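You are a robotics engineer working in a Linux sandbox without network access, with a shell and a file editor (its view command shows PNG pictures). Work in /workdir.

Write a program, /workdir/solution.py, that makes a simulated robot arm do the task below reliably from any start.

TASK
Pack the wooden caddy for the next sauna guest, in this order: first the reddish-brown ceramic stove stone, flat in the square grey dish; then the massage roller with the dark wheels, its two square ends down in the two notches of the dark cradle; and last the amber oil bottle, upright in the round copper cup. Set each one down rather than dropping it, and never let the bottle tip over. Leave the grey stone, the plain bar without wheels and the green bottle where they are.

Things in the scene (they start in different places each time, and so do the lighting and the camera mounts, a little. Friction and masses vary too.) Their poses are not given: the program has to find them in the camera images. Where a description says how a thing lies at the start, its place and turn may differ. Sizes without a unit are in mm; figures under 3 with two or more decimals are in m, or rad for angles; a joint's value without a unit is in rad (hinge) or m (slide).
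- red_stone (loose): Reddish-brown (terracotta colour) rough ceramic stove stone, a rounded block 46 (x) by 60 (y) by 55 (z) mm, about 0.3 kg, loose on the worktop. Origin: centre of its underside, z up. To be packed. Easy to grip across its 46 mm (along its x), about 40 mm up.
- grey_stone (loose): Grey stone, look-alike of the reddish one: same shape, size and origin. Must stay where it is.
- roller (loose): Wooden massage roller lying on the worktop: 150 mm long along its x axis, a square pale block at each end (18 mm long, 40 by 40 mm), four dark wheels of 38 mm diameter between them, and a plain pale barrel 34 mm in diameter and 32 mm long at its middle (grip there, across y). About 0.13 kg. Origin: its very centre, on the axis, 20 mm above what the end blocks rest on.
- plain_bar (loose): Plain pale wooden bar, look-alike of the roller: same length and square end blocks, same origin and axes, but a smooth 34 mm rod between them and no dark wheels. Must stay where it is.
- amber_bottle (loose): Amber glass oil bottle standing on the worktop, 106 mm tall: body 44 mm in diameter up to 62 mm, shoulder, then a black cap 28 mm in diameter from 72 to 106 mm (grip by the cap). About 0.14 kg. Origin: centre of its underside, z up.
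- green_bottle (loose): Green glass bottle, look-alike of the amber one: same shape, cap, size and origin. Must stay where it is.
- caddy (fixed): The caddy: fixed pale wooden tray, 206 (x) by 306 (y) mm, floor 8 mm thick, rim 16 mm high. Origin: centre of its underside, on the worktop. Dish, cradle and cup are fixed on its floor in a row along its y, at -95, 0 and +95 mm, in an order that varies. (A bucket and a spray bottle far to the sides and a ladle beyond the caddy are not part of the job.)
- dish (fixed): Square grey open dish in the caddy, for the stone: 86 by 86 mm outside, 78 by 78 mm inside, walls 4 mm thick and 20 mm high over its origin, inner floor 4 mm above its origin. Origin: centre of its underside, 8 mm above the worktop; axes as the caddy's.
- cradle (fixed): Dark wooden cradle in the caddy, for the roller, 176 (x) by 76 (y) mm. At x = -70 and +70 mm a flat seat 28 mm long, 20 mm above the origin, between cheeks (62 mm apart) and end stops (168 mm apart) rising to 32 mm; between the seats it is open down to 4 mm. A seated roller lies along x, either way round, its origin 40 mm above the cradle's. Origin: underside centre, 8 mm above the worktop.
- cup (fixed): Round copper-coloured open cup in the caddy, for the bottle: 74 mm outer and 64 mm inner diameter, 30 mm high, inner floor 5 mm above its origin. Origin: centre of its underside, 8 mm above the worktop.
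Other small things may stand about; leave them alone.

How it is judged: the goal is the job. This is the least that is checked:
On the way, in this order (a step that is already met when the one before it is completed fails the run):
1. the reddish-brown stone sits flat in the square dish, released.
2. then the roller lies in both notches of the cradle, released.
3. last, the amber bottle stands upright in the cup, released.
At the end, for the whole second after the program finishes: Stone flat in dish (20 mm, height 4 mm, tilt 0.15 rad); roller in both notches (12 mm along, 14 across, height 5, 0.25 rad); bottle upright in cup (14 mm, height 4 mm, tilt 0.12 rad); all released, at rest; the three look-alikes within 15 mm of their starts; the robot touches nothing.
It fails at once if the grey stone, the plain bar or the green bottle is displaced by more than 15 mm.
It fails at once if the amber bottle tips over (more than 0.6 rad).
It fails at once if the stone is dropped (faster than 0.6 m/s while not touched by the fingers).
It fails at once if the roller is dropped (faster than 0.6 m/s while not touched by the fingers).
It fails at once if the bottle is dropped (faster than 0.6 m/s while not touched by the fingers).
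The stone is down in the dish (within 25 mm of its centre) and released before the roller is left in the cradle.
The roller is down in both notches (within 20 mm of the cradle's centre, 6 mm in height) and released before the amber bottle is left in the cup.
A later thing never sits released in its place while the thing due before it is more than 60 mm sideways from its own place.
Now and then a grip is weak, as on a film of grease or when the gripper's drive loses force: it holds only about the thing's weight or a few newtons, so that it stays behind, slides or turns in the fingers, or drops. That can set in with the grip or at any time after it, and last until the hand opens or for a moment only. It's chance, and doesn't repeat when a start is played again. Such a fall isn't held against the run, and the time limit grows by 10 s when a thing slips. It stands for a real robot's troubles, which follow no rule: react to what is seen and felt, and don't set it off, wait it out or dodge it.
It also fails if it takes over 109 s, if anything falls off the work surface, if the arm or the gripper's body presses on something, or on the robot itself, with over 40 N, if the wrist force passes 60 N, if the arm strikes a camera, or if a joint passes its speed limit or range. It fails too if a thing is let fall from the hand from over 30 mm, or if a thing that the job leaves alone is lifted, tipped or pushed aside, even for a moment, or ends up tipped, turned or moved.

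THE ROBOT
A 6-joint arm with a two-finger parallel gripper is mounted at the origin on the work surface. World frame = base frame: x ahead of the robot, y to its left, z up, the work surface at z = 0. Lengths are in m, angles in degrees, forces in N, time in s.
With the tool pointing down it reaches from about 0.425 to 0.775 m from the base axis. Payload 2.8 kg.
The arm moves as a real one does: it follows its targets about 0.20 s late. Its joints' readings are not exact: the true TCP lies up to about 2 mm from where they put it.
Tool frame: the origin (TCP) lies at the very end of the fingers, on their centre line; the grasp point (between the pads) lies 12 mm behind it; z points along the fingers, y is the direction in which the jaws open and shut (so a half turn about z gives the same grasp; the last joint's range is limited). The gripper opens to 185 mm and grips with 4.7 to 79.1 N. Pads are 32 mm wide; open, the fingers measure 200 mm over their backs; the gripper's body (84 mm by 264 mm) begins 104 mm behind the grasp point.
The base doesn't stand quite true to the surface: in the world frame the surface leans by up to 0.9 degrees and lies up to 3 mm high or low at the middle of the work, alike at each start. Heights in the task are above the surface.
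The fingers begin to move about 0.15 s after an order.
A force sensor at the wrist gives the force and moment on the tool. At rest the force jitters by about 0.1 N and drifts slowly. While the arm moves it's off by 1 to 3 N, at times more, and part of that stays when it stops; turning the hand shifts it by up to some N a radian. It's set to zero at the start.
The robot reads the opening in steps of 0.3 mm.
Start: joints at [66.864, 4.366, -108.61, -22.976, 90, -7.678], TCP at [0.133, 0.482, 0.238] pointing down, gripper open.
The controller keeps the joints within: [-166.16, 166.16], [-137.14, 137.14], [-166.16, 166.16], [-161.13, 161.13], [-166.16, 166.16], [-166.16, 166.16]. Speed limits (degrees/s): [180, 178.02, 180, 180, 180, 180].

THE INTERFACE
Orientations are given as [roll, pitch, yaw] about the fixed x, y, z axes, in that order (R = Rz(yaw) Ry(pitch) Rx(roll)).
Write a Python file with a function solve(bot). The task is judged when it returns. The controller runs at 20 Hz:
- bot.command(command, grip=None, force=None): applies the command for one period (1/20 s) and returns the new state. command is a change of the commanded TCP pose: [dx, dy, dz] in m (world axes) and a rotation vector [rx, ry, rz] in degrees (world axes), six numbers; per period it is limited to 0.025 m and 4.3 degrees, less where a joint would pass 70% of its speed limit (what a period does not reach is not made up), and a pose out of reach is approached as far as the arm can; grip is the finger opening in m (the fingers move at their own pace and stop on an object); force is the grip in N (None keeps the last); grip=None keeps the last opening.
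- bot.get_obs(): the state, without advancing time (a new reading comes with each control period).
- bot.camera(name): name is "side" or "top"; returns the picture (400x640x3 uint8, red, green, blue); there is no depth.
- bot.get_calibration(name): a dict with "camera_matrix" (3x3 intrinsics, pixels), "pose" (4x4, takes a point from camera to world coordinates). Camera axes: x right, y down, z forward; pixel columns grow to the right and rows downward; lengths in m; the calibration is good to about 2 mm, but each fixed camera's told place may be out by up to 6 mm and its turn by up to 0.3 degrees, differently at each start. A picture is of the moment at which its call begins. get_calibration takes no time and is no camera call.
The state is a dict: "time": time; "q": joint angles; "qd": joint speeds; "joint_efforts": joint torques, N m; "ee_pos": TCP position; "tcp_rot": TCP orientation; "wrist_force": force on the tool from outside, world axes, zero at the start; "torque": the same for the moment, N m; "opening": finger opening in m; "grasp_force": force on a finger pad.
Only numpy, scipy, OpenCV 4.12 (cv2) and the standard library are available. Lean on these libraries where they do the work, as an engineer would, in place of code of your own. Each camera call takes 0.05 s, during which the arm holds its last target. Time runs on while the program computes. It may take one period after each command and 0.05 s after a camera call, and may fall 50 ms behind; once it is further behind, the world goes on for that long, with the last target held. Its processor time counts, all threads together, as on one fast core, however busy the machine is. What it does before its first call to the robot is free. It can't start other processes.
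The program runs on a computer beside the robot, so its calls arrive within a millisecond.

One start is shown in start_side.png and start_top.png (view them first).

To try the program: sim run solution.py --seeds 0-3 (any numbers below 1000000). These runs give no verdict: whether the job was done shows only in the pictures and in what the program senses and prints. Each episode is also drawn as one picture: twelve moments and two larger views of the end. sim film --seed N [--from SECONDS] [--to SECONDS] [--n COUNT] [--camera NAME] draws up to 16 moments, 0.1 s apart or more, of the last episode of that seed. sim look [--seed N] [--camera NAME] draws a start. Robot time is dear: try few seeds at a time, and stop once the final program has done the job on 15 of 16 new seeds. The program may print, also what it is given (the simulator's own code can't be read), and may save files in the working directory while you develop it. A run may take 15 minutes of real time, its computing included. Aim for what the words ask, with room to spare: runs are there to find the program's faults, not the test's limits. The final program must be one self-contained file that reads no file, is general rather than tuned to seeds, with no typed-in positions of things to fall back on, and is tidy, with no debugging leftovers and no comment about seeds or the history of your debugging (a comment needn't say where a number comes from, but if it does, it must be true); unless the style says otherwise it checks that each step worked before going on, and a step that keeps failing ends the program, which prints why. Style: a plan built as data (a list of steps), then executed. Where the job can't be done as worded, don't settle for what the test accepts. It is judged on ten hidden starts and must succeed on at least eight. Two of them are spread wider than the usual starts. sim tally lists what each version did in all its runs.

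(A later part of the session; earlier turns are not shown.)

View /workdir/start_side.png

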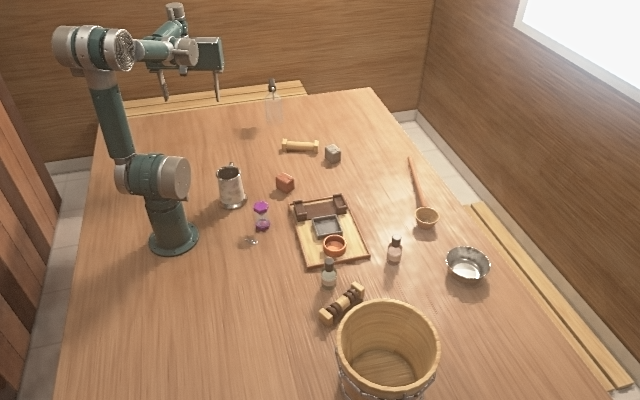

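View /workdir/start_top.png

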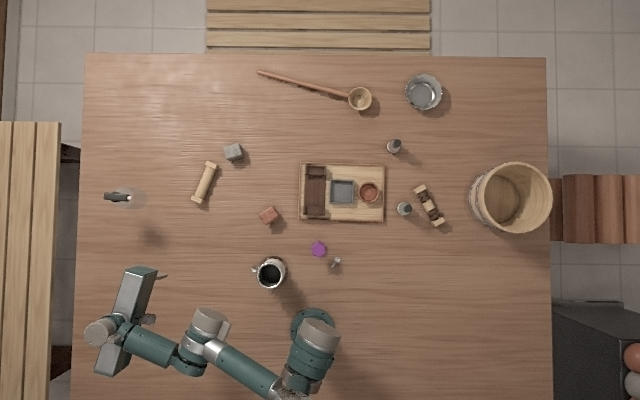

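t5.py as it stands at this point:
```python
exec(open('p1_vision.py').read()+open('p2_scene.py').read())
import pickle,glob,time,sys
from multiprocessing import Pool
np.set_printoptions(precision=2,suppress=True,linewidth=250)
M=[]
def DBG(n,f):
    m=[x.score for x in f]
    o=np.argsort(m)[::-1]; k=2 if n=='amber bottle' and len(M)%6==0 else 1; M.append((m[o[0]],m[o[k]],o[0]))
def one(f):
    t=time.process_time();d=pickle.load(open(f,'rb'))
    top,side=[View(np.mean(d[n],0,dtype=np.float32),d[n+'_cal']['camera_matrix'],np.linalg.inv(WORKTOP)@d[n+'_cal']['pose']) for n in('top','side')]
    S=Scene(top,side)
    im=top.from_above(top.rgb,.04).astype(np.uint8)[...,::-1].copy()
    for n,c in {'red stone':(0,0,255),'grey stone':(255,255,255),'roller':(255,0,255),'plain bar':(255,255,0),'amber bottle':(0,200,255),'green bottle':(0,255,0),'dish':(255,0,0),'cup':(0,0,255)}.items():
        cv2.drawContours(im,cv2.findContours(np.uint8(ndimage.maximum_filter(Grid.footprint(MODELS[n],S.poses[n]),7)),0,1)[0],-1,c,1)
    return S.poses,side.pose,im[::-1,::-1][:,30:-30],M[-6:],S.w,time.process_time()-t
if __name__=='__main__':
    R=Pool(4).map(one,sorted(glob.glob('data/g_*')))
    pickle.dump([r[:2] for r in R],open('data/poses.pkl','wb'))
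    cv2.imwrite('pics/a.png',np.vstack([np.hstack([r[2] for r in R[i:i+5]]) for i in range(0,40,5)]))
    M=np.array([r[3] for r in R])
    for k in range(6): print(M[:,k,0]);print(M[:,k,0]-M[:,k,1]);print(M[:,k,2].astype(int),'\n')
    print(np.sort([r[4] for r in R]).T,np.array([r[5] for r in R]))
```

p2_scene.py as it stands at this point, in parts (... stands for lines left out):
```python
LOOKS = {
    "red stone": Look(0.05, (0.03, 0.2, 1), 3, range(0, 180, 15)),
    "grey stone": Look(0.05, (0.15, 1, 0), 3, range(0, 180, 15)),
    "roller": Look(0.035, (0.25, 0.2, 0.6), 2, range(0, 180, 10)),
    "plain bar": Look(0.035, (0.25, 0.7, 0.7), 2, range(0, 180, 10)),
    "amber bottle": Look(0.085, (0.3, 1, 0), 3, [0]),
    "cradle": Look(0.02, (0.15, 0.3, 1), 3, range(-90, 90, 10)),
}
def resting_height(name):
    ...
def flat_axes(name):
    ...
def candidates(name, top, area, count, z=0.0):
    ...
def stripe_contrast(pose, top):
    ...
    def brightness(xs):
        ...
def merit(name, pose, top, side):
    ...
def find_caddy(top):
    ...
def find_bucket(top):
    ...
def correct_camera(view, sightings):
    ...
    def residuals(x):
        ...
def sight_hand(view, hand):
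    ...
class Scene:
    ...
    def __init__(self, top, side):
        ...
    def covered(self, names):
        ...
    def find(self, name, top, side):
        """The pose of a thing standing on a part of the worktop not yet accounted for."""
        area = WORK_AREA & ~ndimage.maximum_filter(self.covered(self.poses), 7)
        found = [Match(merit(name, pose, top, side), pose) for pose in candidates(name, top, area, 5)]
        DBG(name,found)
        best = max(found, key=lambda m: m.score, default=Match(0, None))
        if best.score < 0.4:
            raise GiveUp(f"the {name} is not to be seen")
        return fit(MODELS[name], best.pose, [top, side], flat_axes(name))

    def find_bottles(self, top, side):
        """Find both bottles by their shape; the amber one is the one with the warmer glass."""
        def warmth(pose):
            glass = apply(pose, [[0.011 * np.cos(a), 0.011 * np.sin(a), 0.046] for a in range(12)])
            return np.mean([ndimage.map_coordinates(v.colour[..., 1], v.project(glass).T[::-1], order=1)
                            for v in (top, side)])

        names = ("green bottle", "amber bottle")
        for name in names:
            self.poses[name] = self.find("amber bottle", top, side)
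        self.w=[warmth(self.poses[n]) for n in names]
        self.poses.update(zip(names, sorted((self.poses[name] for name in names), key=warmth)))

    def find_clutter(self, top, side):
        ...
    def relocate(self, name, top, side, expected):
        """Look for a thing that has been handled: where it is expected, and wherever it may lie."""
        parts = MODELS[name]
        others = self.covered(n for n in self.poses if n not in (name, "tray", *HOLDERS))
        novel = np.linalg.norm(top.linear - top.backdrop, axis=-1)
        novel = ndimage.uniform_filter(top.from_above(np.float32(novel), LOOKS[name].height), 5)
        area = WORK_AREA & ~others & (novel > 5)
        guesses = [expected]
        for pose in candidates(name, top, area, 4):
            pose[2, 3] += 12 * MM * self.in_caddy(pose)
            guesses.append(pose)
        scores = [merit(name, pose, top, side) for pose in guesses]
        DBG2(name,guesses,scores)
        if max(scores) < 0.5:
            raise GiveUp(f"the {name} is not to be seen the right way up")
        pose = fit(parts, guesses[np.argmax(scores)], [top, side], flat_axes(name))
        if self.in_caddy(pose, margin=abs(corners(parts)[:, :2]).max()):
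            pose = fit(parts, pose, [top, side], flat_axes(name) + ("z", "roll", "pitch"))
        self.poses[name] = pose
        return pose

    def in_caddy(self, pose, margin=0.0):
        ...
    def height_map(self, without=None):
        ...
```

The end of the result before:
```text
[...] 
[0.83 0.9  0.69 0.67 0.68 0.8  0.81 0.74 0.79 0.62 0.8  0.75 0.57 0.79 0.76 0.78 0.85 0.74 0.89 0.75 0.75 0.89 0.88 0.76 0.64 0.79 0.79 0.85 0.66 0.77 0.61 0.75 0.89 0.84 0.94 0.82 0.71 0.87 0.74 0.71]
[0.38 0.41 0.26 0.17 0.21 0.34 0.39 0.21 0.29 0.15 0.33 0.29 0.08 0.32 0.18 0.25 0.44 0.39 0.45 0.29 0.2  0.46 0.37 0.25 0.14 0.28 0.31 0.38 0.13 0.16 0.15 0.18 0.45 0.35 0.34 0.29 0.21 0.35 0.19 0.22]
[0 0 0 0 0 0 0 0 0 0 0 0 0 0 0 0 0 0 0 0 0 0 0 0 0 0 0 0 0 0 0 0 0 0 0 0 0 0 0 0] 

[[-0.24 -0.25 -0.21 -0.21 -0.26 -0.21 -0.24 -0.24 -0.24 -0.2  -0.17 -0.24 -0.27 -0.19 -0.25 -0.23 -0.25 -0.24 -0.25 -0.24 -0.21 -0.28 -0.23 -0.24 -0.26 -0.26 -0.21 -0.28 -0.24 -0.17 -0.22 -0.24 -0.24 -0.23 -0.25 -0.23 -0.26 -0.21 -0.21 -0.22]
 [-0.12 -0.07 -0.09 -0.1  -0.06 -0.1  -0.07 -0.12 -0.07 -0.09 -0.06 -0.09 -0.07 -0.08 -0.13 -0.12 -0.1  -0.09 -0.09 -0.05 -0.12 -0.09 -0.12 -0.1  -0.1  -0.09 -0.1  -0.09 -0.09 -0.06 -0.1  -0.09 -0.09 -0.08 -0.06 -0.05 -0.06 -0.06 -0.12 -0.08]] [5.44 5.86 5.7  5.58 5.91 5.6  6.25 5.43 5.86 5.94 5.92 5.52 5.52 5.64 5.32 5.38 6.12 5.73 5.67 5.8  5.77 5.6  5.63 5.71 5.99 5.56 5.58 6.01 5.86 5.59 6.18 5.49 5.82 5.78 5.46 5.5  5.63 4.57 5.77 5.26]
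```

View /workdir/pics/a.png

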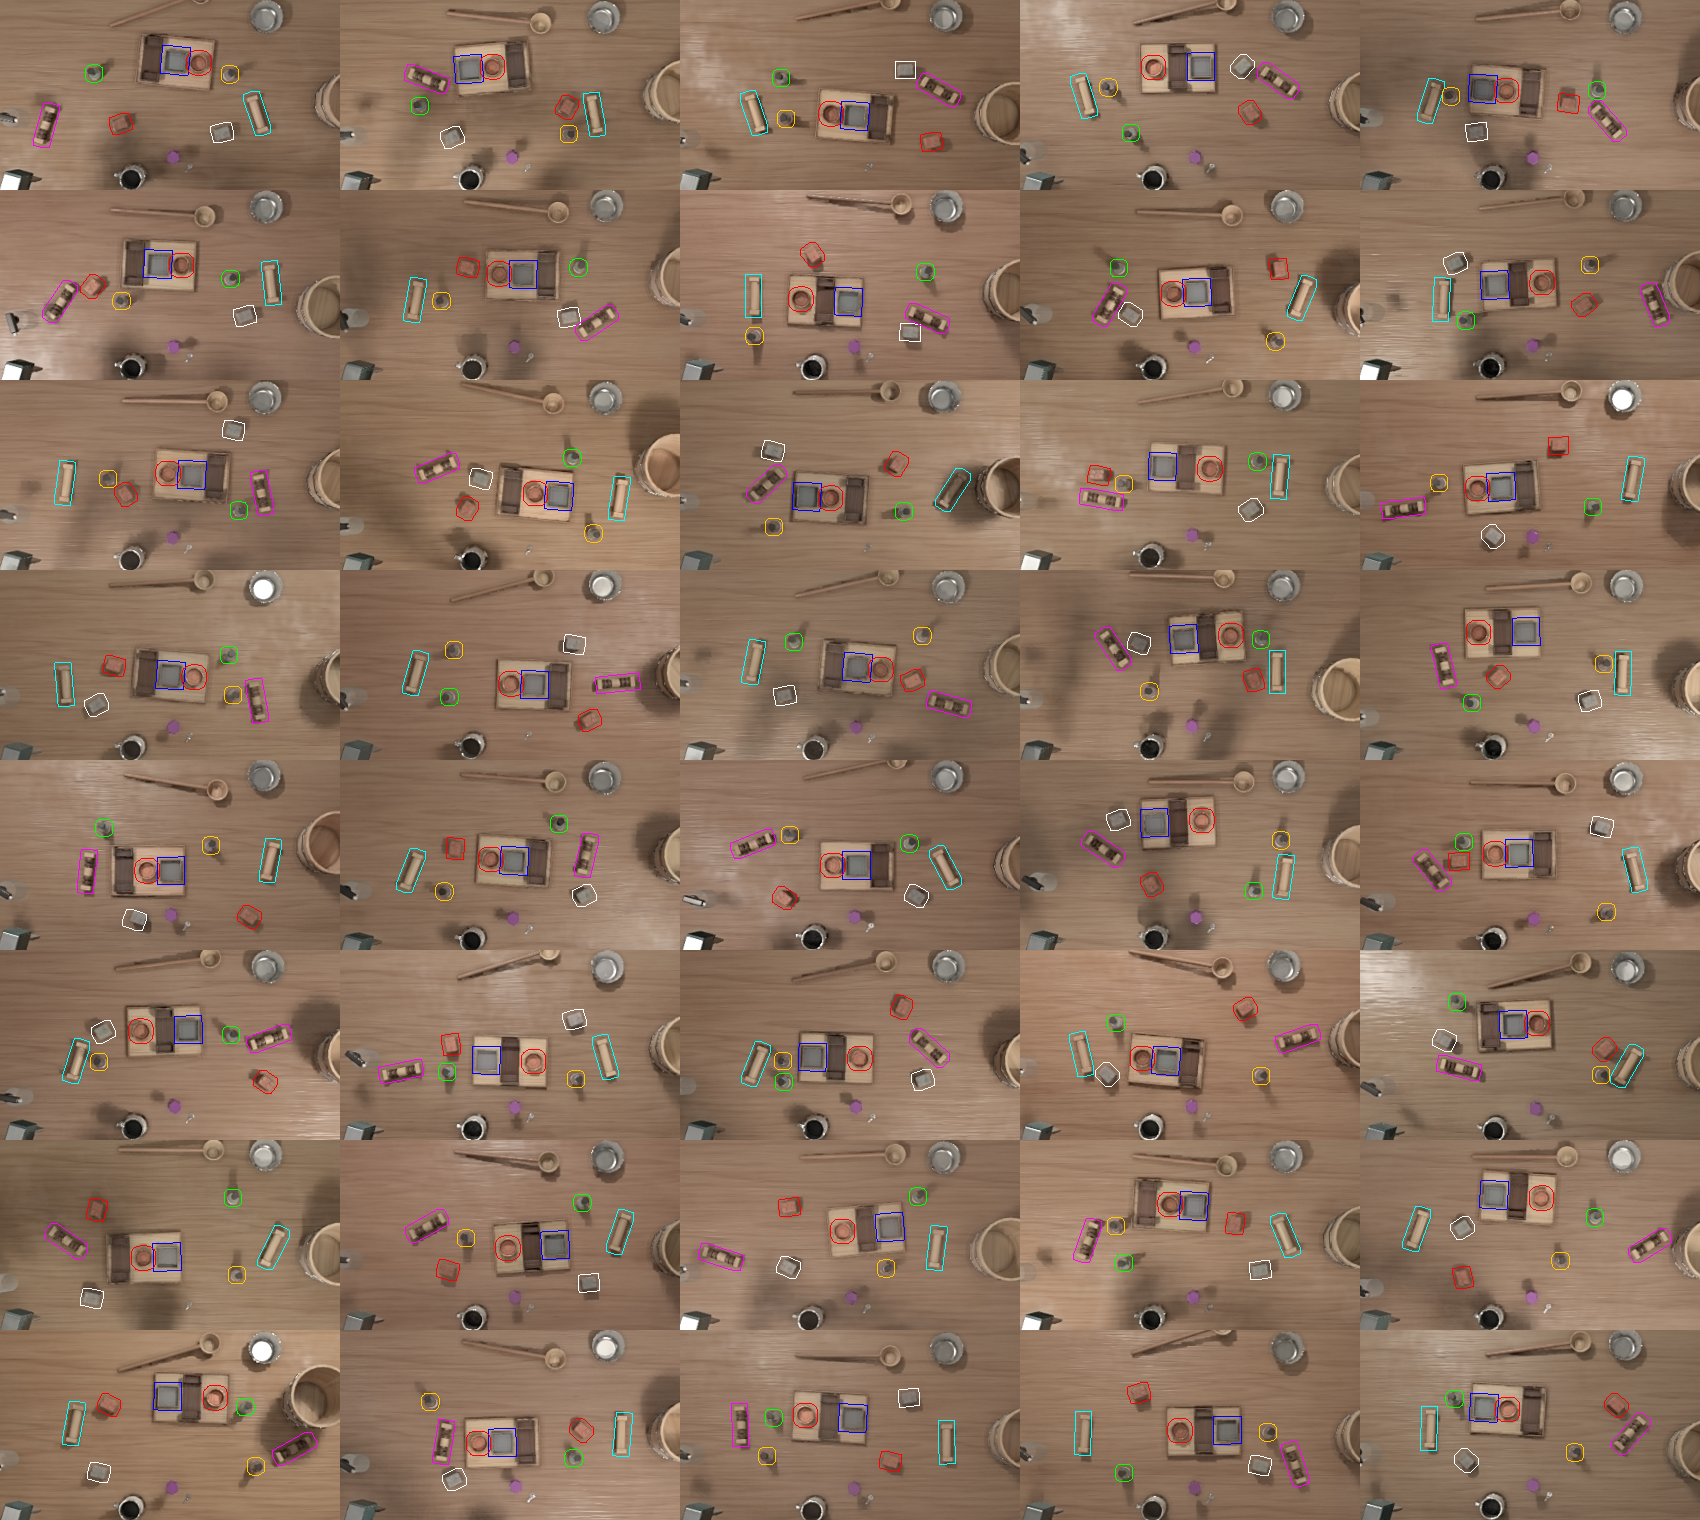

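```bash
cd /workdir; python3 - <<'E'
s=open('p2_scene.py').read()
s=s.replace("        DBG(name,found)\n","").replace("        DBG2(name,guesses,scores)\n","").replace("        self.w=[warmth(self.poses[n]) for n in names]\n","")
s=s.replace('''        found = [Match(merit''','''        if name in ("red stone", "roller"):
            area &= RADIUS > 0.38  # any nearer, the arm could not pick them up
        found = [Match(merit''')
open('p2_scene.py','w').write(s)
E
cat > p3_arm.py <<'E'


# ---------------------------------------------------------------- the arm

# A "stance" of the hand is the array [x, y, z, yaw, lean]: the TCP's place, the hand's turn about
# the vertical, and how far it leans about the axis of its jaws.
PERIOD = 0.05
PAD_DEPTH = 12 * MM      # the grasp point lies this far behind the TCP
TURN_RATE = 70           # degrees/s
BUMP_FORCE = 35


def tool_frame(stance):
    x, y, z, yaw, lean = stance
    return frame(x, y, z, 180, lean, yaw)


def azimuth(place):
    return np.degrees(np.arctan2(place[1], place[0]))


def stance_of(tool):
    """The stance nearest to a tool pose, with its yaw within half a turn of the arm's own."""
    heading = azimuth(tool[:3, 3])
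    return np.r_[tool[:3, 3], heading + wrap(yaw_of(tool) - heading), -np.degrees(np.arcsin(tool[2, 0]))]


def polar_stance(radius, heading, z):
    """A stance with the hand's housing square to the forearm."""
    return np.array([radius * np.cos(np.radians(heading)), radius * np.sin(np.radians(heading)), z, heading - 7, 0])


def at_height(stance, z):
    return np.r_[stance[:2], z, stance[3:]]


def arc(start, goal, bulge=0.0, count=41):
    """Stances from start to goal, swinging about the base and bowed outward by `bulge`."""
    u = np.linspace(0, 1, count)
    path = start + u[:, None] * (goal - start)
    radius = np.interp(u, (0, 1), (np.hypot(*start[:2]), np.hypot(*goal[:2]))) + bulge * np.sin(np.pi * u)
    heading = np.radians(np.interp(u, (0, 1), (azimuth(start), azimuth(goal))))
    path[:, 0], path[:, 1] = radius * np.cos(heading), radius * np.sin(heading)
    return path


class Arm:
    """Smooth, force-guarded motion, with a watch on whatever is in the hand."""

    def __init__(self, bot):
        self.bot = bot
        self.state = bot.get_obs()
        self.commanded = self.measured()
        self.stance = stance_of(self.commanded)
        self.held_width = None

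    def measured(self):
        return np.linalg.inv(WORKTOP) @ frame(*self.state["ee_pos"], *self.state["tcp_rot"])

    def command(self, stance, **fingers):
        old, new = WORKTOP @ self.commanded, WORKTOP @ tool_frame(stance)
        turn = Rotation.from_matrix(new[:3, :3] @ old[:3, :3].T).as_rotvec(degrees=True)
        self.state = self.bot.command(np.r_[new[:3, 3] - old[:3, 3], turn], **fingers)
        self.stance, self.commanded = stance, tool_frame(stance)

    def pause(self, seconds, **fingers):
        for _ in range(round(seconds / PERIOD)):
            self.command(self.stance, **fingers)

    def halt(self):
        """Stop where the hand is, taking back the part of the motion that it has yet to make."""
        self.command(np.r_[self.measured()[:3, 3], self.stance[3:]])
        self.pause(0.25)

    def step(self, stance):
        self.command(stance)
        if self.held_width is not None and self.state["opening"] < self.held_width - 12 * MM:
            self.held_width = None
            self.pause(0.3)
            raise StepFailed("it slipped out of the fingers")

    def follow(self, path, speed, force_limit=BUMP_FORCE, ramp=0.35):
        """Run through a path of stances, easing in and out; stop if the hand meets something."""
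        strides = abs(np.diff(path, axis=0))
        cruise = len(strides) * max(np.linalg.norm(strides[:, :3], axis=1).max() / speed,
                                    strides[:, 3:].sum(1).max() / TURN_RATE)
        easing = np.hanning(round(ramp / PERIOD) + 2)[1:-1]
        pace = np.convolve(np.ones(int(cruise / PERIOD) + 1), easing)
        resting = self.state["wrist_force"]
        for u in np.cumsum(pace) / pace.sum() * len(strides):
            self.step(np.array([np.interp(u, range(len(path)), column) for column in path.T]))
            if np.linalg.norm(self.state["wrist_force"] - resting) > force_limit:
                self.halt()
                raise StepFailed("the hand ran into something")

    def move_to_height(self, z, speed, **guard):
        self.follow(np.array([self.stance, at_height(self.stance, z)]), speed, **guard)

    def settle(self):
        """In free space: let the arm come to rest, then make up what it fell short by."""
        for _ in range(20):
            self.step(self.stance)
            if abs(self.state["qd"]).max() < 1.0:
                break
        self.commanded = self.measured()
        shortfall = np.linalg.norm(self.commanded[:3, 3] - self.stance[:3])
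        if shortfall > 15 * MM:
            self.stance = stance_of(self.commanded)
            raise StepFailed("the arm cannot reach there")
        self.step(self.stance)

    def feel_down(self, z, overshoot):
        """Lower the hand until it is stopped, expecting that at z. Returns the height reached.

        Above z it takes a firmer push to stop, which levels a thing that hangs askew."""
        resting = self.state["wrist_force"][2]
        while self.stance[2] > z - overshoot:
            speed = np.clip(2.5 * (self.stance[2] - z), 7 * MM, 25 * MM)
            self.step(at_height(self.stance, self.stance[2] - speed * PERIOD))
            early = self.measured()[2, 3] > z + 3 * MM
            if self.state["wrist_force"][2] - resting > (10 if early else 3.5):
                break
        self.halt()
        return self.measured()[2, 3]

    def move_fingers(self, opening, force=None, speed=0.06):
        """Move the fingers gently toward an opening, until they get there or are stopped."""
        start = self.state["opening"]
        for width in np.linspace(start, opening, int(abs(opening - start) / speed / PERIOD) + 2)[1:]:
            self.command(self.stance, grip=width, force=force)
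        self.await_fingers()

    def await_fingers(self):
        for _ in range(12):
            before = self.state["opening"]
            self.pause(0.15)
            if abs(self.state["opening"] - before) < 0.5 * MM:
                return


# ---------------------------------------------------------------- keeping clear of things

def lattice(parts, spacing=8 * MM):
    """Points filling the boxes that bound the parts."""
    grids = []
    for part in parts:
        low, high = part.vertices.min(0), part.vertices.max(0)
        counts = np.ceil((high - low) / (spacing * np.array([1, 1, 3]))).astype(int) + 1
        grids.append(np.stack(np.meshgrid(*map(np.linspace, low, high, counts)), -1).reshape(-1, 3))
    return np.vstack(grids)


def hand_points(opening):
    """The room taken by housing, camera bracket, wrist and fingers, in the tool frame."""
    half = opening / MM / 2
    return lattice([box("hand", span(30), span(138), (-232, -116)), box("hand", (-66, 0), span(24), (-160, -116)),
                    box("hand", span(42), span(42), (-280, -232)),
                    box("hand", span(16), (half, half + 9), (-116, 0)),
                    box("hand", span(16), (-half - 9, -half), (-116, 0))])


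class Obstacles:
    """A height map, and the same with everything made wider by each of several margins."""
    MARGINS = (0, 4, 8, 12, 16)  # mm

    def __init__(self, heights):
        heights = np.float32(np.where(heights > 0, heights + 4 * MM, 0))
        self.widened = {}
        for margin in self.MARGINS:
            size = 2 * round(margin * MM / Grid.STEP) + 1
            self.widened[margin] = cv2.dilate(heights, cv2.getStructuringElement(cv2.MORPH_ELLIPSE, (size, size)))

    def overlap(self, points, margin):
        """How far the points would have to be raised to be clear."""
        cells = np.clip(np.round(Grid.pixels(points)).astype(int)[:, ::-1], 0, np.subtract(Grid.SHAPE, 1))
        return np.max(self.widened[margin][cells[:, 0], cells[:, 1]] - points[:, 2])

    def risk(self, stance, points):
        """0 for a stance with room to spare, rising steeply as the room runs out."""
        points = apply(tool_frame(stance), points)
        return sum(cost for margin, cost in zip(self.MARGINS, (40, 20, 8, 2, 1)) if self.overlap(points, margin) > 0)

    def route(self, start, goal, points, headroom):
        """The bulge and the height of the lowest arc on which the points pass over everything."""
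        options = []
        for bulge in (0, 0.04, -0.04, 0.08, -0.08, 0.13, -0.13):
            path = arc(at_height(start, 0), at_height(goal, 0), bulge, 25)
            radius = np.hypot(path[:, 0], path[:, 1])
            if bulge == 0 or (radius.min() > 0.43 and radius.max() < 0.75):
                height = max(self.overlap(apply(tool_frame(s), points), 16) for s in path) + headroom
                options.append((height + 0.15 * abs(bulge), bulge, height))
        return min(options)[1:]


# ---------------------------------------------------------------- the job

# One way to hold a thing: the hand's yaws against it, the grasp point's height over its origin,
# and its width between the pads.
Grip = namedtuple("Grip", "turns height width")
# One thing to pack: its grips, best first; the turns at which it fits its holder; its origin's
# height there and the holder's depth; how far off centre (x, y) it may be seen; the grip force.
Job = namedtuple("Job", "thing holder grips turns seat_height depth play force")
Grasp = namedtuple("Grasp", "stance width opening")

ALL_ROUND = range(0, 360, 30)
JOBS = [
    Job("red stone", "dish", [Grip((90, 270), 36 * MM, 46 * MM), Grip((0, 180), 36 * MM, 60 * MM)],
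        (0, 90, 180, 270), 4 * MM, 16 * MM, (15 * MM, 15 * MM), 20),
    Job("roller", "cradle", [Grip((0, 180), 0.0, 34 * MM), Grip((90, 270), 11 * MM, 150 * MM)],
        (0, 180), 40 * MM, 12 * MM, (10 * MM, 12 * MM), 18),
    Job("amber bottle", "cup", [Grip(ALL_ROUND, 88 * MM, 28 * MM)],
        ALL_ROUND, 5 * MM, 25 * MM, (11 * MM, 11 * MM), 15),
]

PARK = polar_stance(0.47, 66, 0.22)  # hides nothing from either camera
CALIBRATION_STANCES = [polar_stance(0.54, 28, 0.16), polar_stance(0.54, -20, 0.16)]
TRAVEL_HEIGHT = 0.13
TRAVEL_SPEED, CARRY_SPEED = 0.4, 0.2
RELEASE_GAP = 14 * MM
MAX_WRIST_TURN = 135


def wrist_turn(stance):
    return abs(stance[3] - azimuth(stance))


class Packer:
    """The steps that plans are made of. Each one raises StepFailed if it did not work."""

    def __init__(self, bot):
        self.bot, self.arm = bot, Arm(bot)
        self.cameras = {}    # name: (intrinsics, pose)
        self.backdrops = {}  # name: the worktop as it looks without the things to be packed
        self.scene = self.grasp = self.in_hand = self.drop_off = None

    # ---- looking

    def view(self, name):
        rgb = np.mean([self.bot.camera(name) for _ in range(2)], axis=0, dtype=np.float32)
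        view = View(rgb, *self.cameras[name])
        view.backdrop = self.backdrops.get(name, view.backdrop)
        return view

    def survey(self, _):
        """Picture the worktop, correct the top camera against the hand, and find everything."""
        for name in ("top", "side"):
            told = self.bot.get_calibration(name)
            self.cameras[name] = told["camera_matrix"], np.linalg.inv(WORKTOP) @ told["pose"]
        top, side = self.view("top"), self.view("side")
        sightings = []
        for stance in CALIBRATION_STANCES:
            self.arm.follow(arc(self.arm.stance, stance), TRAVEL_SPEED)
            self.arm.settle()
            self.arm.pause(0.15)
            with_hand = self.view("top")
            with_hand.backdrop = top.linear
            sightings.append(sight_hand(with_hand, self.arm.measured()))
        top.pose = correct_camera(top, sightings)
        self.scene = Scene(top, side)
        for name, view in (("top", top), ("side", side)):
            self.cameras[name] = view.intrinsics, view.pose
            self.backdrops[name] = view.linear.copy()
            for job in JOBS:
                self.backdrops[name][view.silhouette(moved(MODELS[job.thing], self.scene.poses[job.thing]), 2)] = 0

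    def seat(self, job):
        return self.scene.poses[job.holder] @ frame(z=job.seat_height)

    def look_for(self, job):
        """From the parked stance, find the thing again. Returns what is wrong with its seating."""
        self.travel(PARK)
        pose = self.scene.relocate(job.thing, self.view("top"), self.view("side"), self.scene.poses[job.thing])
        offset = np.linalg.inv(self.seat(job)) @ pose
        if np.any(abs(offset[:2, 3]) > job.play):
            return f"it is {gap_between(offset, np.eye(4)) / MM:.0f} mm from the middle of the {job.holder}"
        if abs(offset[2, 3]) > 7 * MM or tilt_of(offset) > 12:
            return f"it does not lie flat in the {job.holder}"
        return None

    # ---- moving

    def travel(self, goal):
        """Take the empty hand up, across and to the goal, or to a safe height above it."""
        arm = self.arm
        obstacles = Obstacles(self.scene.height_map())
        opening = max(arm.state["opening"], self.grasp.opening)
        bulge, height = obstacles.route(arm.stance, goal, hand_points(opening), 20 * MM)
        height = max(height, TRAVEL_HEIGHT)
        if arm.stance[2] < height:
            arm.move_to_height(height, 0.2)
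        arm.follow(arc(arm.stance, at_height(goal, max(goal[2], height)), bulge), TRAVEL_SPEED)
        arm.settle()

    def carry_to(self, job, goal):
        """Carry the thing low, but high enough to pass even if it slides down in the fingers."""
        obstacles = Obstacles(self.scene.height_map(without=job.thing))
        points = np.vstack([hand_points(self.grasp.width), apply(self.in_hand, lattice(MODELS[job.thing]))])
        bulge, height = obstacles.route(self.arm.stance, goal, points, 20 * MM)
        self.arm.move_to_height(max(height, self.arm.stance[2] + 25 * MM), 0.08)
        self.arm.follow(arc(self.arm.stance, at_height(goal, self.arm.stance[2]), bulge), CARRY_SPEED, ramp=0.6)
        self.arm.settle()

    def choose_grasp(self, job):
        """The grasp with the most room around the hand; plain, upright ones are preferred."""
        obstacles = Obstacles(self.scene.height_map(without=job.thing))
        pose, options = self.scene.poses[job.thing], []
        for (rank, grip), (spare, cramped) in product(enumerate(job.grips), ((28 * MM, 0), (18 * MM, 4))):
            points = hand_points(grip.width + spare)
            for turn, lean in product(grip.turns, (0, -10, 10, -20, 20)):
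                pads = stance_of(pose @ frame(z=grip.height) @ frame(roll=180, pitch=lean, yaw=turn))
                stance = stance_of(tool_frame(pads) @ frame(z=PAD_DEPTH))
                if wrist_turn(stance) < MAX_WRIST_TURN:
                    cost = obstacles.risk(stance, points) + 6 * rank + cramped + 0.4 * abs(lean)
                    options.append((cost + 0.01 * wrist_turn(stance), Grasp(stance, grip.width, grip.width + spare)))
        return min(options, key=lambda option: option[0])[1]

    def choose_drop_off(self, job):
        """The stance that seats the held thing with the most room and the least turning."""
        obstacles = Obstacles(self.scene.height_map(without=job.thing))
        points = hand_points(self.grasp.width + RELEASE_GAP)
        stances = [stance_of(self.seat(job) @ frame(yaw=turn) @ np.linalg.inv(self.in_hand)) for turn in job.turns]
        return min((s for s in stances if wrist_turn(s) < MAX_WRIST_TURN),
                   key=lambda s: obstacles.risk(s, points) + 0.02 * abs(s[3] - self.arm.stance[3]))

    # ---- steps of a job

    def reach(self, job):
        self.grasp = self.choose_grasp(job)
        self.arm.pause(PERIOD, grip=self.grasp.opening)
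        self.travel(self.grasp.stance)
        self.arm.await_fingers()
        thing_top = corners(moved(MODELS[job.thing], self.scene.poses[job.thing]))[:, 2].max()
        self.arm.move_to_height(thing_top + 8 * MM, 0.15, force_limit=15)
        self.arm.move_to_height(self.grasp.stance[2], 0.04, force_limit=8)
        self.arm.pause(0.2)

    def grip(self, job):
        arm, width = self.arm, self.grasp.width
        arm.move_fingers(width - 8 * MM, job.force)
        arm.pause(0.25, grip=0.0)
        if abs(arm.state["opening"] - width) > 6 * MM:
            raise StepFailed(f"the fingers closed to {arm.state['opening'] / MM:.0f} mm, not {width / MM:.0f} mm")
        if arm.state["grasp_force"] < job.force / 2:
            raise StepFailed("the grip is weak")
        arm.held_width = arm.state["opening"]
        tool = tool_frame(self.grasp.stance)
        self.in_hand = np.linalg.inv(tool) @ self.scene.poses[job.thing]

    def carry(self, job):
        self.drop_off = self.choose_drop_off(job)
        self.carry_to(job, self.drop_off)

    def set_down(self, job):
        """A thing met early has slid down in the fingers, or else stands on the holder's rim."""
        early = self.arm.feel_down(self.drop_off[2], 4 * MM) - self.drop_off[2]
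        if "bottle" in job.thing and early > job.depth - 4 * MM:
            raise StepFailed(f"it stopped at the height of the {job.holder}'s rim")
        self.scene.poses[job.thing] = tool_frame(self.drop_off) @ self.in_hand

    def release(self, _):
        self.arm.held_width = None
        opening = min(self.grasp.width + RELEASE_GAP, self.grasp.opening)
        self.arm.move_fingers(opening)
        if self.arm.state["opening"] < opening - 3 * MM:
            raise StepFailed("the fingers did not open")

    def check(self, job):
        fault = self.look_for(job)
        if fault:
            raise StepFailed(fault)

    def recover(self, job):
        """Empty the hand safely and look again. Returns whether the thing is packed after all."""
        if self.arm.held_width is not None:
            self.carry_to(job, self.grasp.stance)
            self.arm.feel_down(self.grasp.stance[2], 4 * MM)
        if self.arm.state["grasp_force"] > 0.5 and self.arm.state["opening"] > 10 * MM:
            self.release(job)
        return self.look_for(job) is None


# ---------------------------------------------------------------- the plan

Step = namedtuple("Step", "action job")

PACKING = (Packer.reach, Packer.grip, Packer.carry, Packer.set_down, Packer.release, Packer.check)
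PLAN = [Step(Packer.survey, None)] + [Step(action, job) for job in JOBS for action in PACKING]
MAX_TRIES = 4


def execute(plan, packer):
    """Run the steps in order. After a failed step, recover and take its job from the start."""
    index, failures = 0, {}
    while index < len(plan):
        action, job = plan[index]
        try:
            action(packer, job)
            index += 1
        except StepFailed as failure:
            if job is None:
                raise GiveUp(f"{action.__name__} failed: {failure}") from failure
            print(f"{job.thing}: {action.__name__} failed: {failure}")
            failures[job.thing] = failures.get(job.thing, 0) + 1
            own_steps = [i for i, step in enumerate(plan) if step.job is job]
            if packer.recover(job):
                index = own_steps[-1] + 1
            elif failures[job.thing] < MAX_TRIES:
                index = own_steps[0]
            else:
                raise GiveUp(f"the {job.thing} is not packed after {MAX_TRIES} tries") from failure


def solve(bot):
    try:
        execute(PLAN, Packer(bot))
        print("Done: stone, roller and bottle were each seen in their place.")
    except (GiveUp, StepFailed) as reason:
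        print(f"Stopped: {reason}")
E
cat > devtail.py <<'E'

import pickle,time as _t
np.set_printoptions(precision=1,suppress=True,linewidth=200)
_solve=solve
class Rec:
    def __init__(s,b): s.b=b;s.log=[];s.pics=[]
    def __getattr__(s,k): return getattr(s.b,k)
    def command(s,c,grip=None,force=None):
        grip,force=FAULT(s,grip,force)
        o=s.b.command(c,grip=grip,force=force);s.log.append((STEP[0],o));return o
    def camera(s,n):
        im=s.b.camera(n);s.pics.append((n,STEP[0],im));return im
STEP=[''];FITS=[]
def FAULT(s,g,f): return g,f
def _pp(p): return np.r_[p[:3,3]*1e3,Rotation.from_matrix(p[:3,:3]).as_euler('xyz',degrees=True)]
def wrapstep(a):
    def f(p,job):
        STEP[0]=(a.__name__,job and job.thing);PK[:]=[p];n0=len(p.bot.log)
        try: a(p,job)
        finally:
            o=p.bot.get_obs();x='';n=a.__name__
            pk=max([np.linalg.norm(q['wrist_force']) for _,q in p.bot.log[n0:]] or [0])
            if n=='reach': x='%s %s'%(p.grasp.stance*[1e3,1e3,1e3,1,1],np.array(p.grasp[1:])*1e3)
            if n=='grip': x='w %.1f F %.1f %s'%(o['opening']*1e3,o['grasp_force'],o['wrist_force'])
            if n=='carry': x='z %.0f yaw %.0f w %.1f F %.1f'%(p.arm.stance[2]*1e3,p.drop_off[3],o['opening']*1e3,o['grasp_force'])
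            if n=='set_down': x='early %.1f Fz %.1f'%((p.arm.measured()[2,3]-p.drop_off[2])*1e3,o['wrist_force'][2])
            if n!='release': print('%5.1f %-8s pk %4.1f %s'%(o['time'],n,pk,x))
    f.__name__=a.__name__;return f
PK=[]
PLAN=[Step(wrapstep(a),j) for a,j in PLAN]
_rel=Scene.relocate
def rel(s,name,top,side,e):
    p=_rel(s,name,top,side,e);j=[j for j in JOBS if j.thing==name][0]
    print('      seen',name,_pp(np.linalg.inv(PK[0].seat(j))@p),'merit %.2f'%merit(name,p,top,side));return p
Scene.relocate=rel
_sh=sight_hand
def sight_hand(v,h):
    r=_sh(v,h);print('      hand px',np.array2string(r[1]-v.project(r[0]),precision=2));return r
def solve(bot):
    r=Rec(bot)
    try: _solve(r)
    finally:
        p=PK[0];tag=_t.time_ns()%10**9;print('log',tag)
        pickle.dump(dict(log=r.log,pics=r.pics,cams=p.cameras,told={n:bot.get_calibration(n) for n in('top','side')},poses=p.scene and p.scene.poses),open('data/r_%d.pkl'%tag,'wb'))
E
cat > build.sh <<'E'
cat p1_vision.py p2_scene.py p3_arm.py > solution.py; cat solution.py devtail.py > dev.py
E
sh build.sh; sim run dev.py --seeds 0-1
```

```text
seed 0: ran (73.47 s, 5.67 s of it while the program computed)
  peaks (forces smoothed over 0.04 s; joint_speed as a share of its limit): {'wrist_N': 14.04, 'joint_speed': 0.34}
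  printed:
          hand px [-0.91 -0.3 ]
          hand px [-0.18 -0.13]
      7.2 survey   pk 10.1 
     12.4 reach    pk  9.7 [422.2 193.1  24.  108.4   0. ] [46. 74.]
     13.6 grip     pk  3.5 w 47.7 F 19.1 [-3.2 -0.1  1. ]
     17.4 carry    pk  5.3 z 88 yaw 84 w 47.7 F 19.1
     20.5 set_down pk  7.0 early 0.2 Fz 5.8
          seen red stone [ 4.8 -0.8 -2.1 -1.2 -7.1  5. ] merit 1.28
     25.5 check    pk  2.5 
     30.4 reach    pk  2.2 [414.1 487.1  19.   74.4  -0. ] [150. 178.]
     31.6 grip     pk  0.7 w 150.7 F 17.9 [0.2 0.2 0.4]
     37.0 carry    pk  3.0 z 83 yaw 84 w 150.7 F 17.9
     39.2 set_down pk 15.4 early 2.5 Fz 10.4
          seen roller [-477.   369.2  -28.     0.     0.    26.7] merit 1.21
     44.1 check    pk  2.7 
    roller: check failed: it is 603 mm from the middle of the cradle
          seen roller [-480.1  368.4  -28.     0.     0.    29.3] merit 1.21
     49.4 reach    pk  4.7 [246.1 491.1  19.7 113.1 -20. ] [150. 178.]
     50.8 grip     pk  4.1 w 130.4 F 0.0 [-3.5 -0.6  2. ]
    roller: grip failed: the fingers closed to 130 mm, not 150 mm
          seen roller [-476.3  368.9  -28.     0.     0.    26.5] merit 1.16
     58.4 reach    pk  4.9 [250.2 491.3  19.7 110.3 -20. ] [150. 178.]
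     59.7 grip     pk  3.9 w 130.4 F 0.0 [-3.2 -0.3  2. ]
    roller: grip failed: the fingers closed to 130 mm, not 150 mm
          seen roller [-478.5  366.3  -28.     0.     0.    26.7] merit 1.16
     67.4 reach    pk  5.1 [247.7 488.9  19.7 110.5 -20. ] [150. 178.]
     68.7 grip     pk  4.1 w 130.4 F 0.0 [-3.3 -0.5  2.2]
    roller: grip failed: the fingers closed to 130 mm, not 150 mm
          seen roller [-477.3  367.5  -28.     0.     0.    28.2] merit 1.17
    Stopped: the roller is not packed after 4 tries
    log 718323352
seed 1: ran (62.47 s, 3.72 s of it while the program computed)
  peaks (forces smoothed over 0.04 s; joint_speed as a share of its limit): {'wrist_N': 12.59, 'joint_speed': 0.27}
  printed:
          hand px [-2.94  1.44]
          hand px [-2.85  1.21]
      7.3 survey   pk  6.2 
     10.7 reach    pk  6.4 [ 493.9 -238.9   24.   -28.5   -0. ] [46. 74.]
     11.8 grip     pk  5.8 w 45.9 F 20.0 [-5.3  1.3 -0. ]
     16.0 carry    pk  6.8 z 88 yaw 6 w 45.9 F 20.0
     19.2 set_down pk 10.0 early -0.6 Fz 7.2
          seen red stone [ 0.6  2.2 -2.2  2.6  1.4  4.2] merit 1.40
     23.7 check    pk  4.6 
     28.5 reach    pk  2.4 [605.4 322.6   8.   69.5  -0. ] [34. 62.]
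     29.7 grip     pk  0.4 w 33.7 F 17.9 [-0.2 -0.   0.2]
     33.9 carry    pk  4.8 z 98 yaw 6 w 33.7 F 18.0
     36.9 set_down pk 14.7 early 4.4 Fz 11.3
          seen roller [ 2.3 -0.7 -0.3  0.6  0.3 -0. ] merit 1.17
     41.9 check    pk  4.8 
     46.9 reach    pk  6.5 [ 386.4 -244.7   76.   -30.    -0. ] [28. 56.]
     48.0 grip     pk  5.9 w 27.8 F 15.0 [-5.5  1.6  0.5]
     52.7 carry    pk  7.0 z 168 yaw -24 w 27.8 F 15.0
     57.0 set_down pk 10.3 early -0.6 Fz 7.8
          seen amber bottle [ 0.8  3.3  1.3  2.  -0.7 -0. ] merit 0.73
     61.2 check    pk  6.3 
    Done: stone, roller and bottle were each seen in their place.
    log 944306554
seed 0 drawn, picture: /workdir/pics/film_45_0.png
seed 1 drawn, picture: /workdir/pics/film_45_1.png
2 run
```

View /workdir/pics/film_45_0.png

```bash
cd /workdir; cat > show.py <<'E'
import pickle,sys,cv2,numpy as np
d=pickle.load(open('data/r_%s.pkl'%sys.argv[1],'rb'))
P=[p for p in d['pics']][::2]
T=[cv2.resize(p[2][90:330,110:500,::-1],None,fx=1.6,fy=1.6,interpolation=cv2.INTER_CUBIC) for p in P][:12]
T+=[T[0]*0]*(-len(T)%3)
cv2.imwrite('pics/a.png',np.vstack([np.hstack(T[i:i+3]) for i in range(0,len(T),3)]))
E
python3 show.py 718323352; python3 - <<'E'
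import pickle,numpy as np
np.set_printoptions(precision=1,suppress=True,linewidth=200)
for tag in (718323352,944306554):
  L=pickle.load(open('data/r_%d.pkl'%tag,'rb'))['log']
  for th in('red stone','roller'):
    l=[o for s,o in L if s==('set_down',th)][-22:]
    print(np.array([o['ee_pos'][2]*1e3 for o in l]));print(np.array([o['wrist_force'][2] for o in l]));print(np.array([o['torque'] for o in l[-6:-5]])*1e3)
  l=[o for s,o in L if s[0]=='survey'];print(np.array([o['wrist_force'] for o in l[::4]]).T)
E
```

View /workdir/pics/a.png

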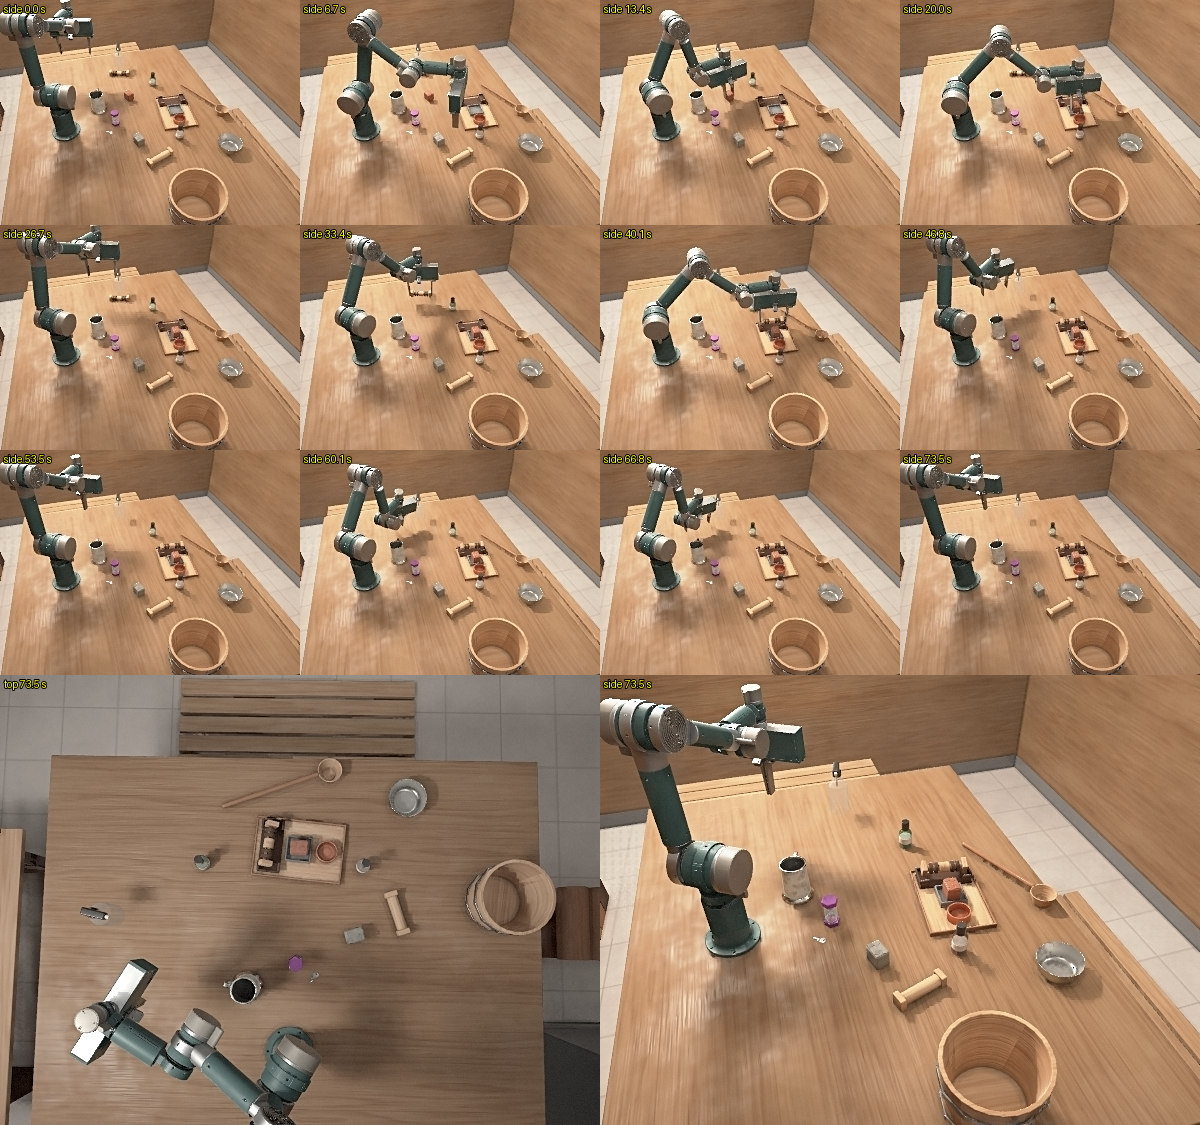

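```text
[47.6 46.7 45.9 45.3 44.7 44.2 43.7 43.3 42.9 42.6 42.2 41.9 41.5 41.1 40.8 40.7 40.8 40.7 40.7 40.7 40.7 40.7]
[-2.7 -2.9 -2.7 -2.7 -2.6 -2.7 -2.4 -2.6 -2.8 -2.7 -2.7 -2.6 -2.7 -2.8  0.5  0.8  3.1  6.   5.6  5.8  5.7  5.8]
[[ 81.5 498.1   2.8]]
[62.7 61.6 60.9 60.3 59.6 58.8 58.1 57.4 56.8 56.1 55.4 54.9 54.6 54.3 53.9 53.6 53.4 53.3 53.3 53.3 53.3 53.3]
[-1.1  2.4  4.5  5.6  6.3  5.9  5.5  5.5  4.8  4.   5.8  7.1  7.5  7.7  8.3  8.7 13.  12.6 11.9 11.  10.7 10.4]
[[-1351.4  1667.2  -254. ]]
[[-0.1 -1.9 -0.9  1.3  2.1  2.5  3.5  5.1  4.4  4.   3.9  3.   4.5  5.2  5.2  4.5  5.2  3.7  3.7  4.2]
 [-0.1  0.4  1.6 -0.9 -0.2 -0.8 -2.8 -3.4 -3.3 -2.8 -2.9 -1.3 -1.2 -3.6 -4.5 -6.8 -7.4 -9.  -7.6 -7.3]
 [-0.   0.6  0.6  0.2  0.4  0.1 -0.1  0.4 -0.3 -0.1 -0.1 -0.1 -1.   0.5 -0.3  0.2 -1.  -0.2 -0.2 -0.1]]
[43.6 43.  42.5 42.  41.6 41.2 40.8 40.5 40.1 39.7 39.4 39.  38.7 38.3 38.  38.  38.  38.  38.  38.  38.  38. ]
[-2.6 -2.7 -2.6 -2.7 -2.6 -2.5 -2.4 -2.6 -2.7 -2.7 -2.6 -2.6 -2.6 -2.7 -0.4  2.   4.7  7.5  7.3  7.3  7.3  7.2]
[[ 37.7 729.6   7.4]]
[56.8 55.5 54.3 53.1 51.8 50.6 49.4 48.3 47.4 46.6 46.3 46.  45.5 45.  44.9 45.  44.9 44.9 44.9 44.9 45.  44.9]
[-1.1 -0.8 -0.9 -1.3 -1.6 -1.3 -1.2 -1.4 -1.3  0.4  1.9  2.4  2.4  6.7  7.8  9.5 11.4 12.8 12.2 11.9 11.5 11.3]
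[[136.4 533.1  -6.5]]
[[-0.  -2.4 -1.2 -1.5 -2.3 -1.8 -0.9 -2.3 -2.7 -3.2 -3.2 -4.1 -3.8 -4.9 -3.6 -5.4 -5.2 -4.4 -6.  -5.3]
 [ 0.   0.4  0.6 -0.3 -0.3 -0.1  0.5 -0.8 -0.8 -0.2 -0.4  1.4  0.5 -0.4  0.3 -0.4  1.1 -0.5  0.7  1.5]
 [-0.2  0.4 -0.5 -0.5  1.   0.2 -0.5 -0.7  0.6  0.2 -0.  -0.3  1.3  0.2  0.7 -0.5 -0.8 -0.1 -0.7 -0.1]]
```

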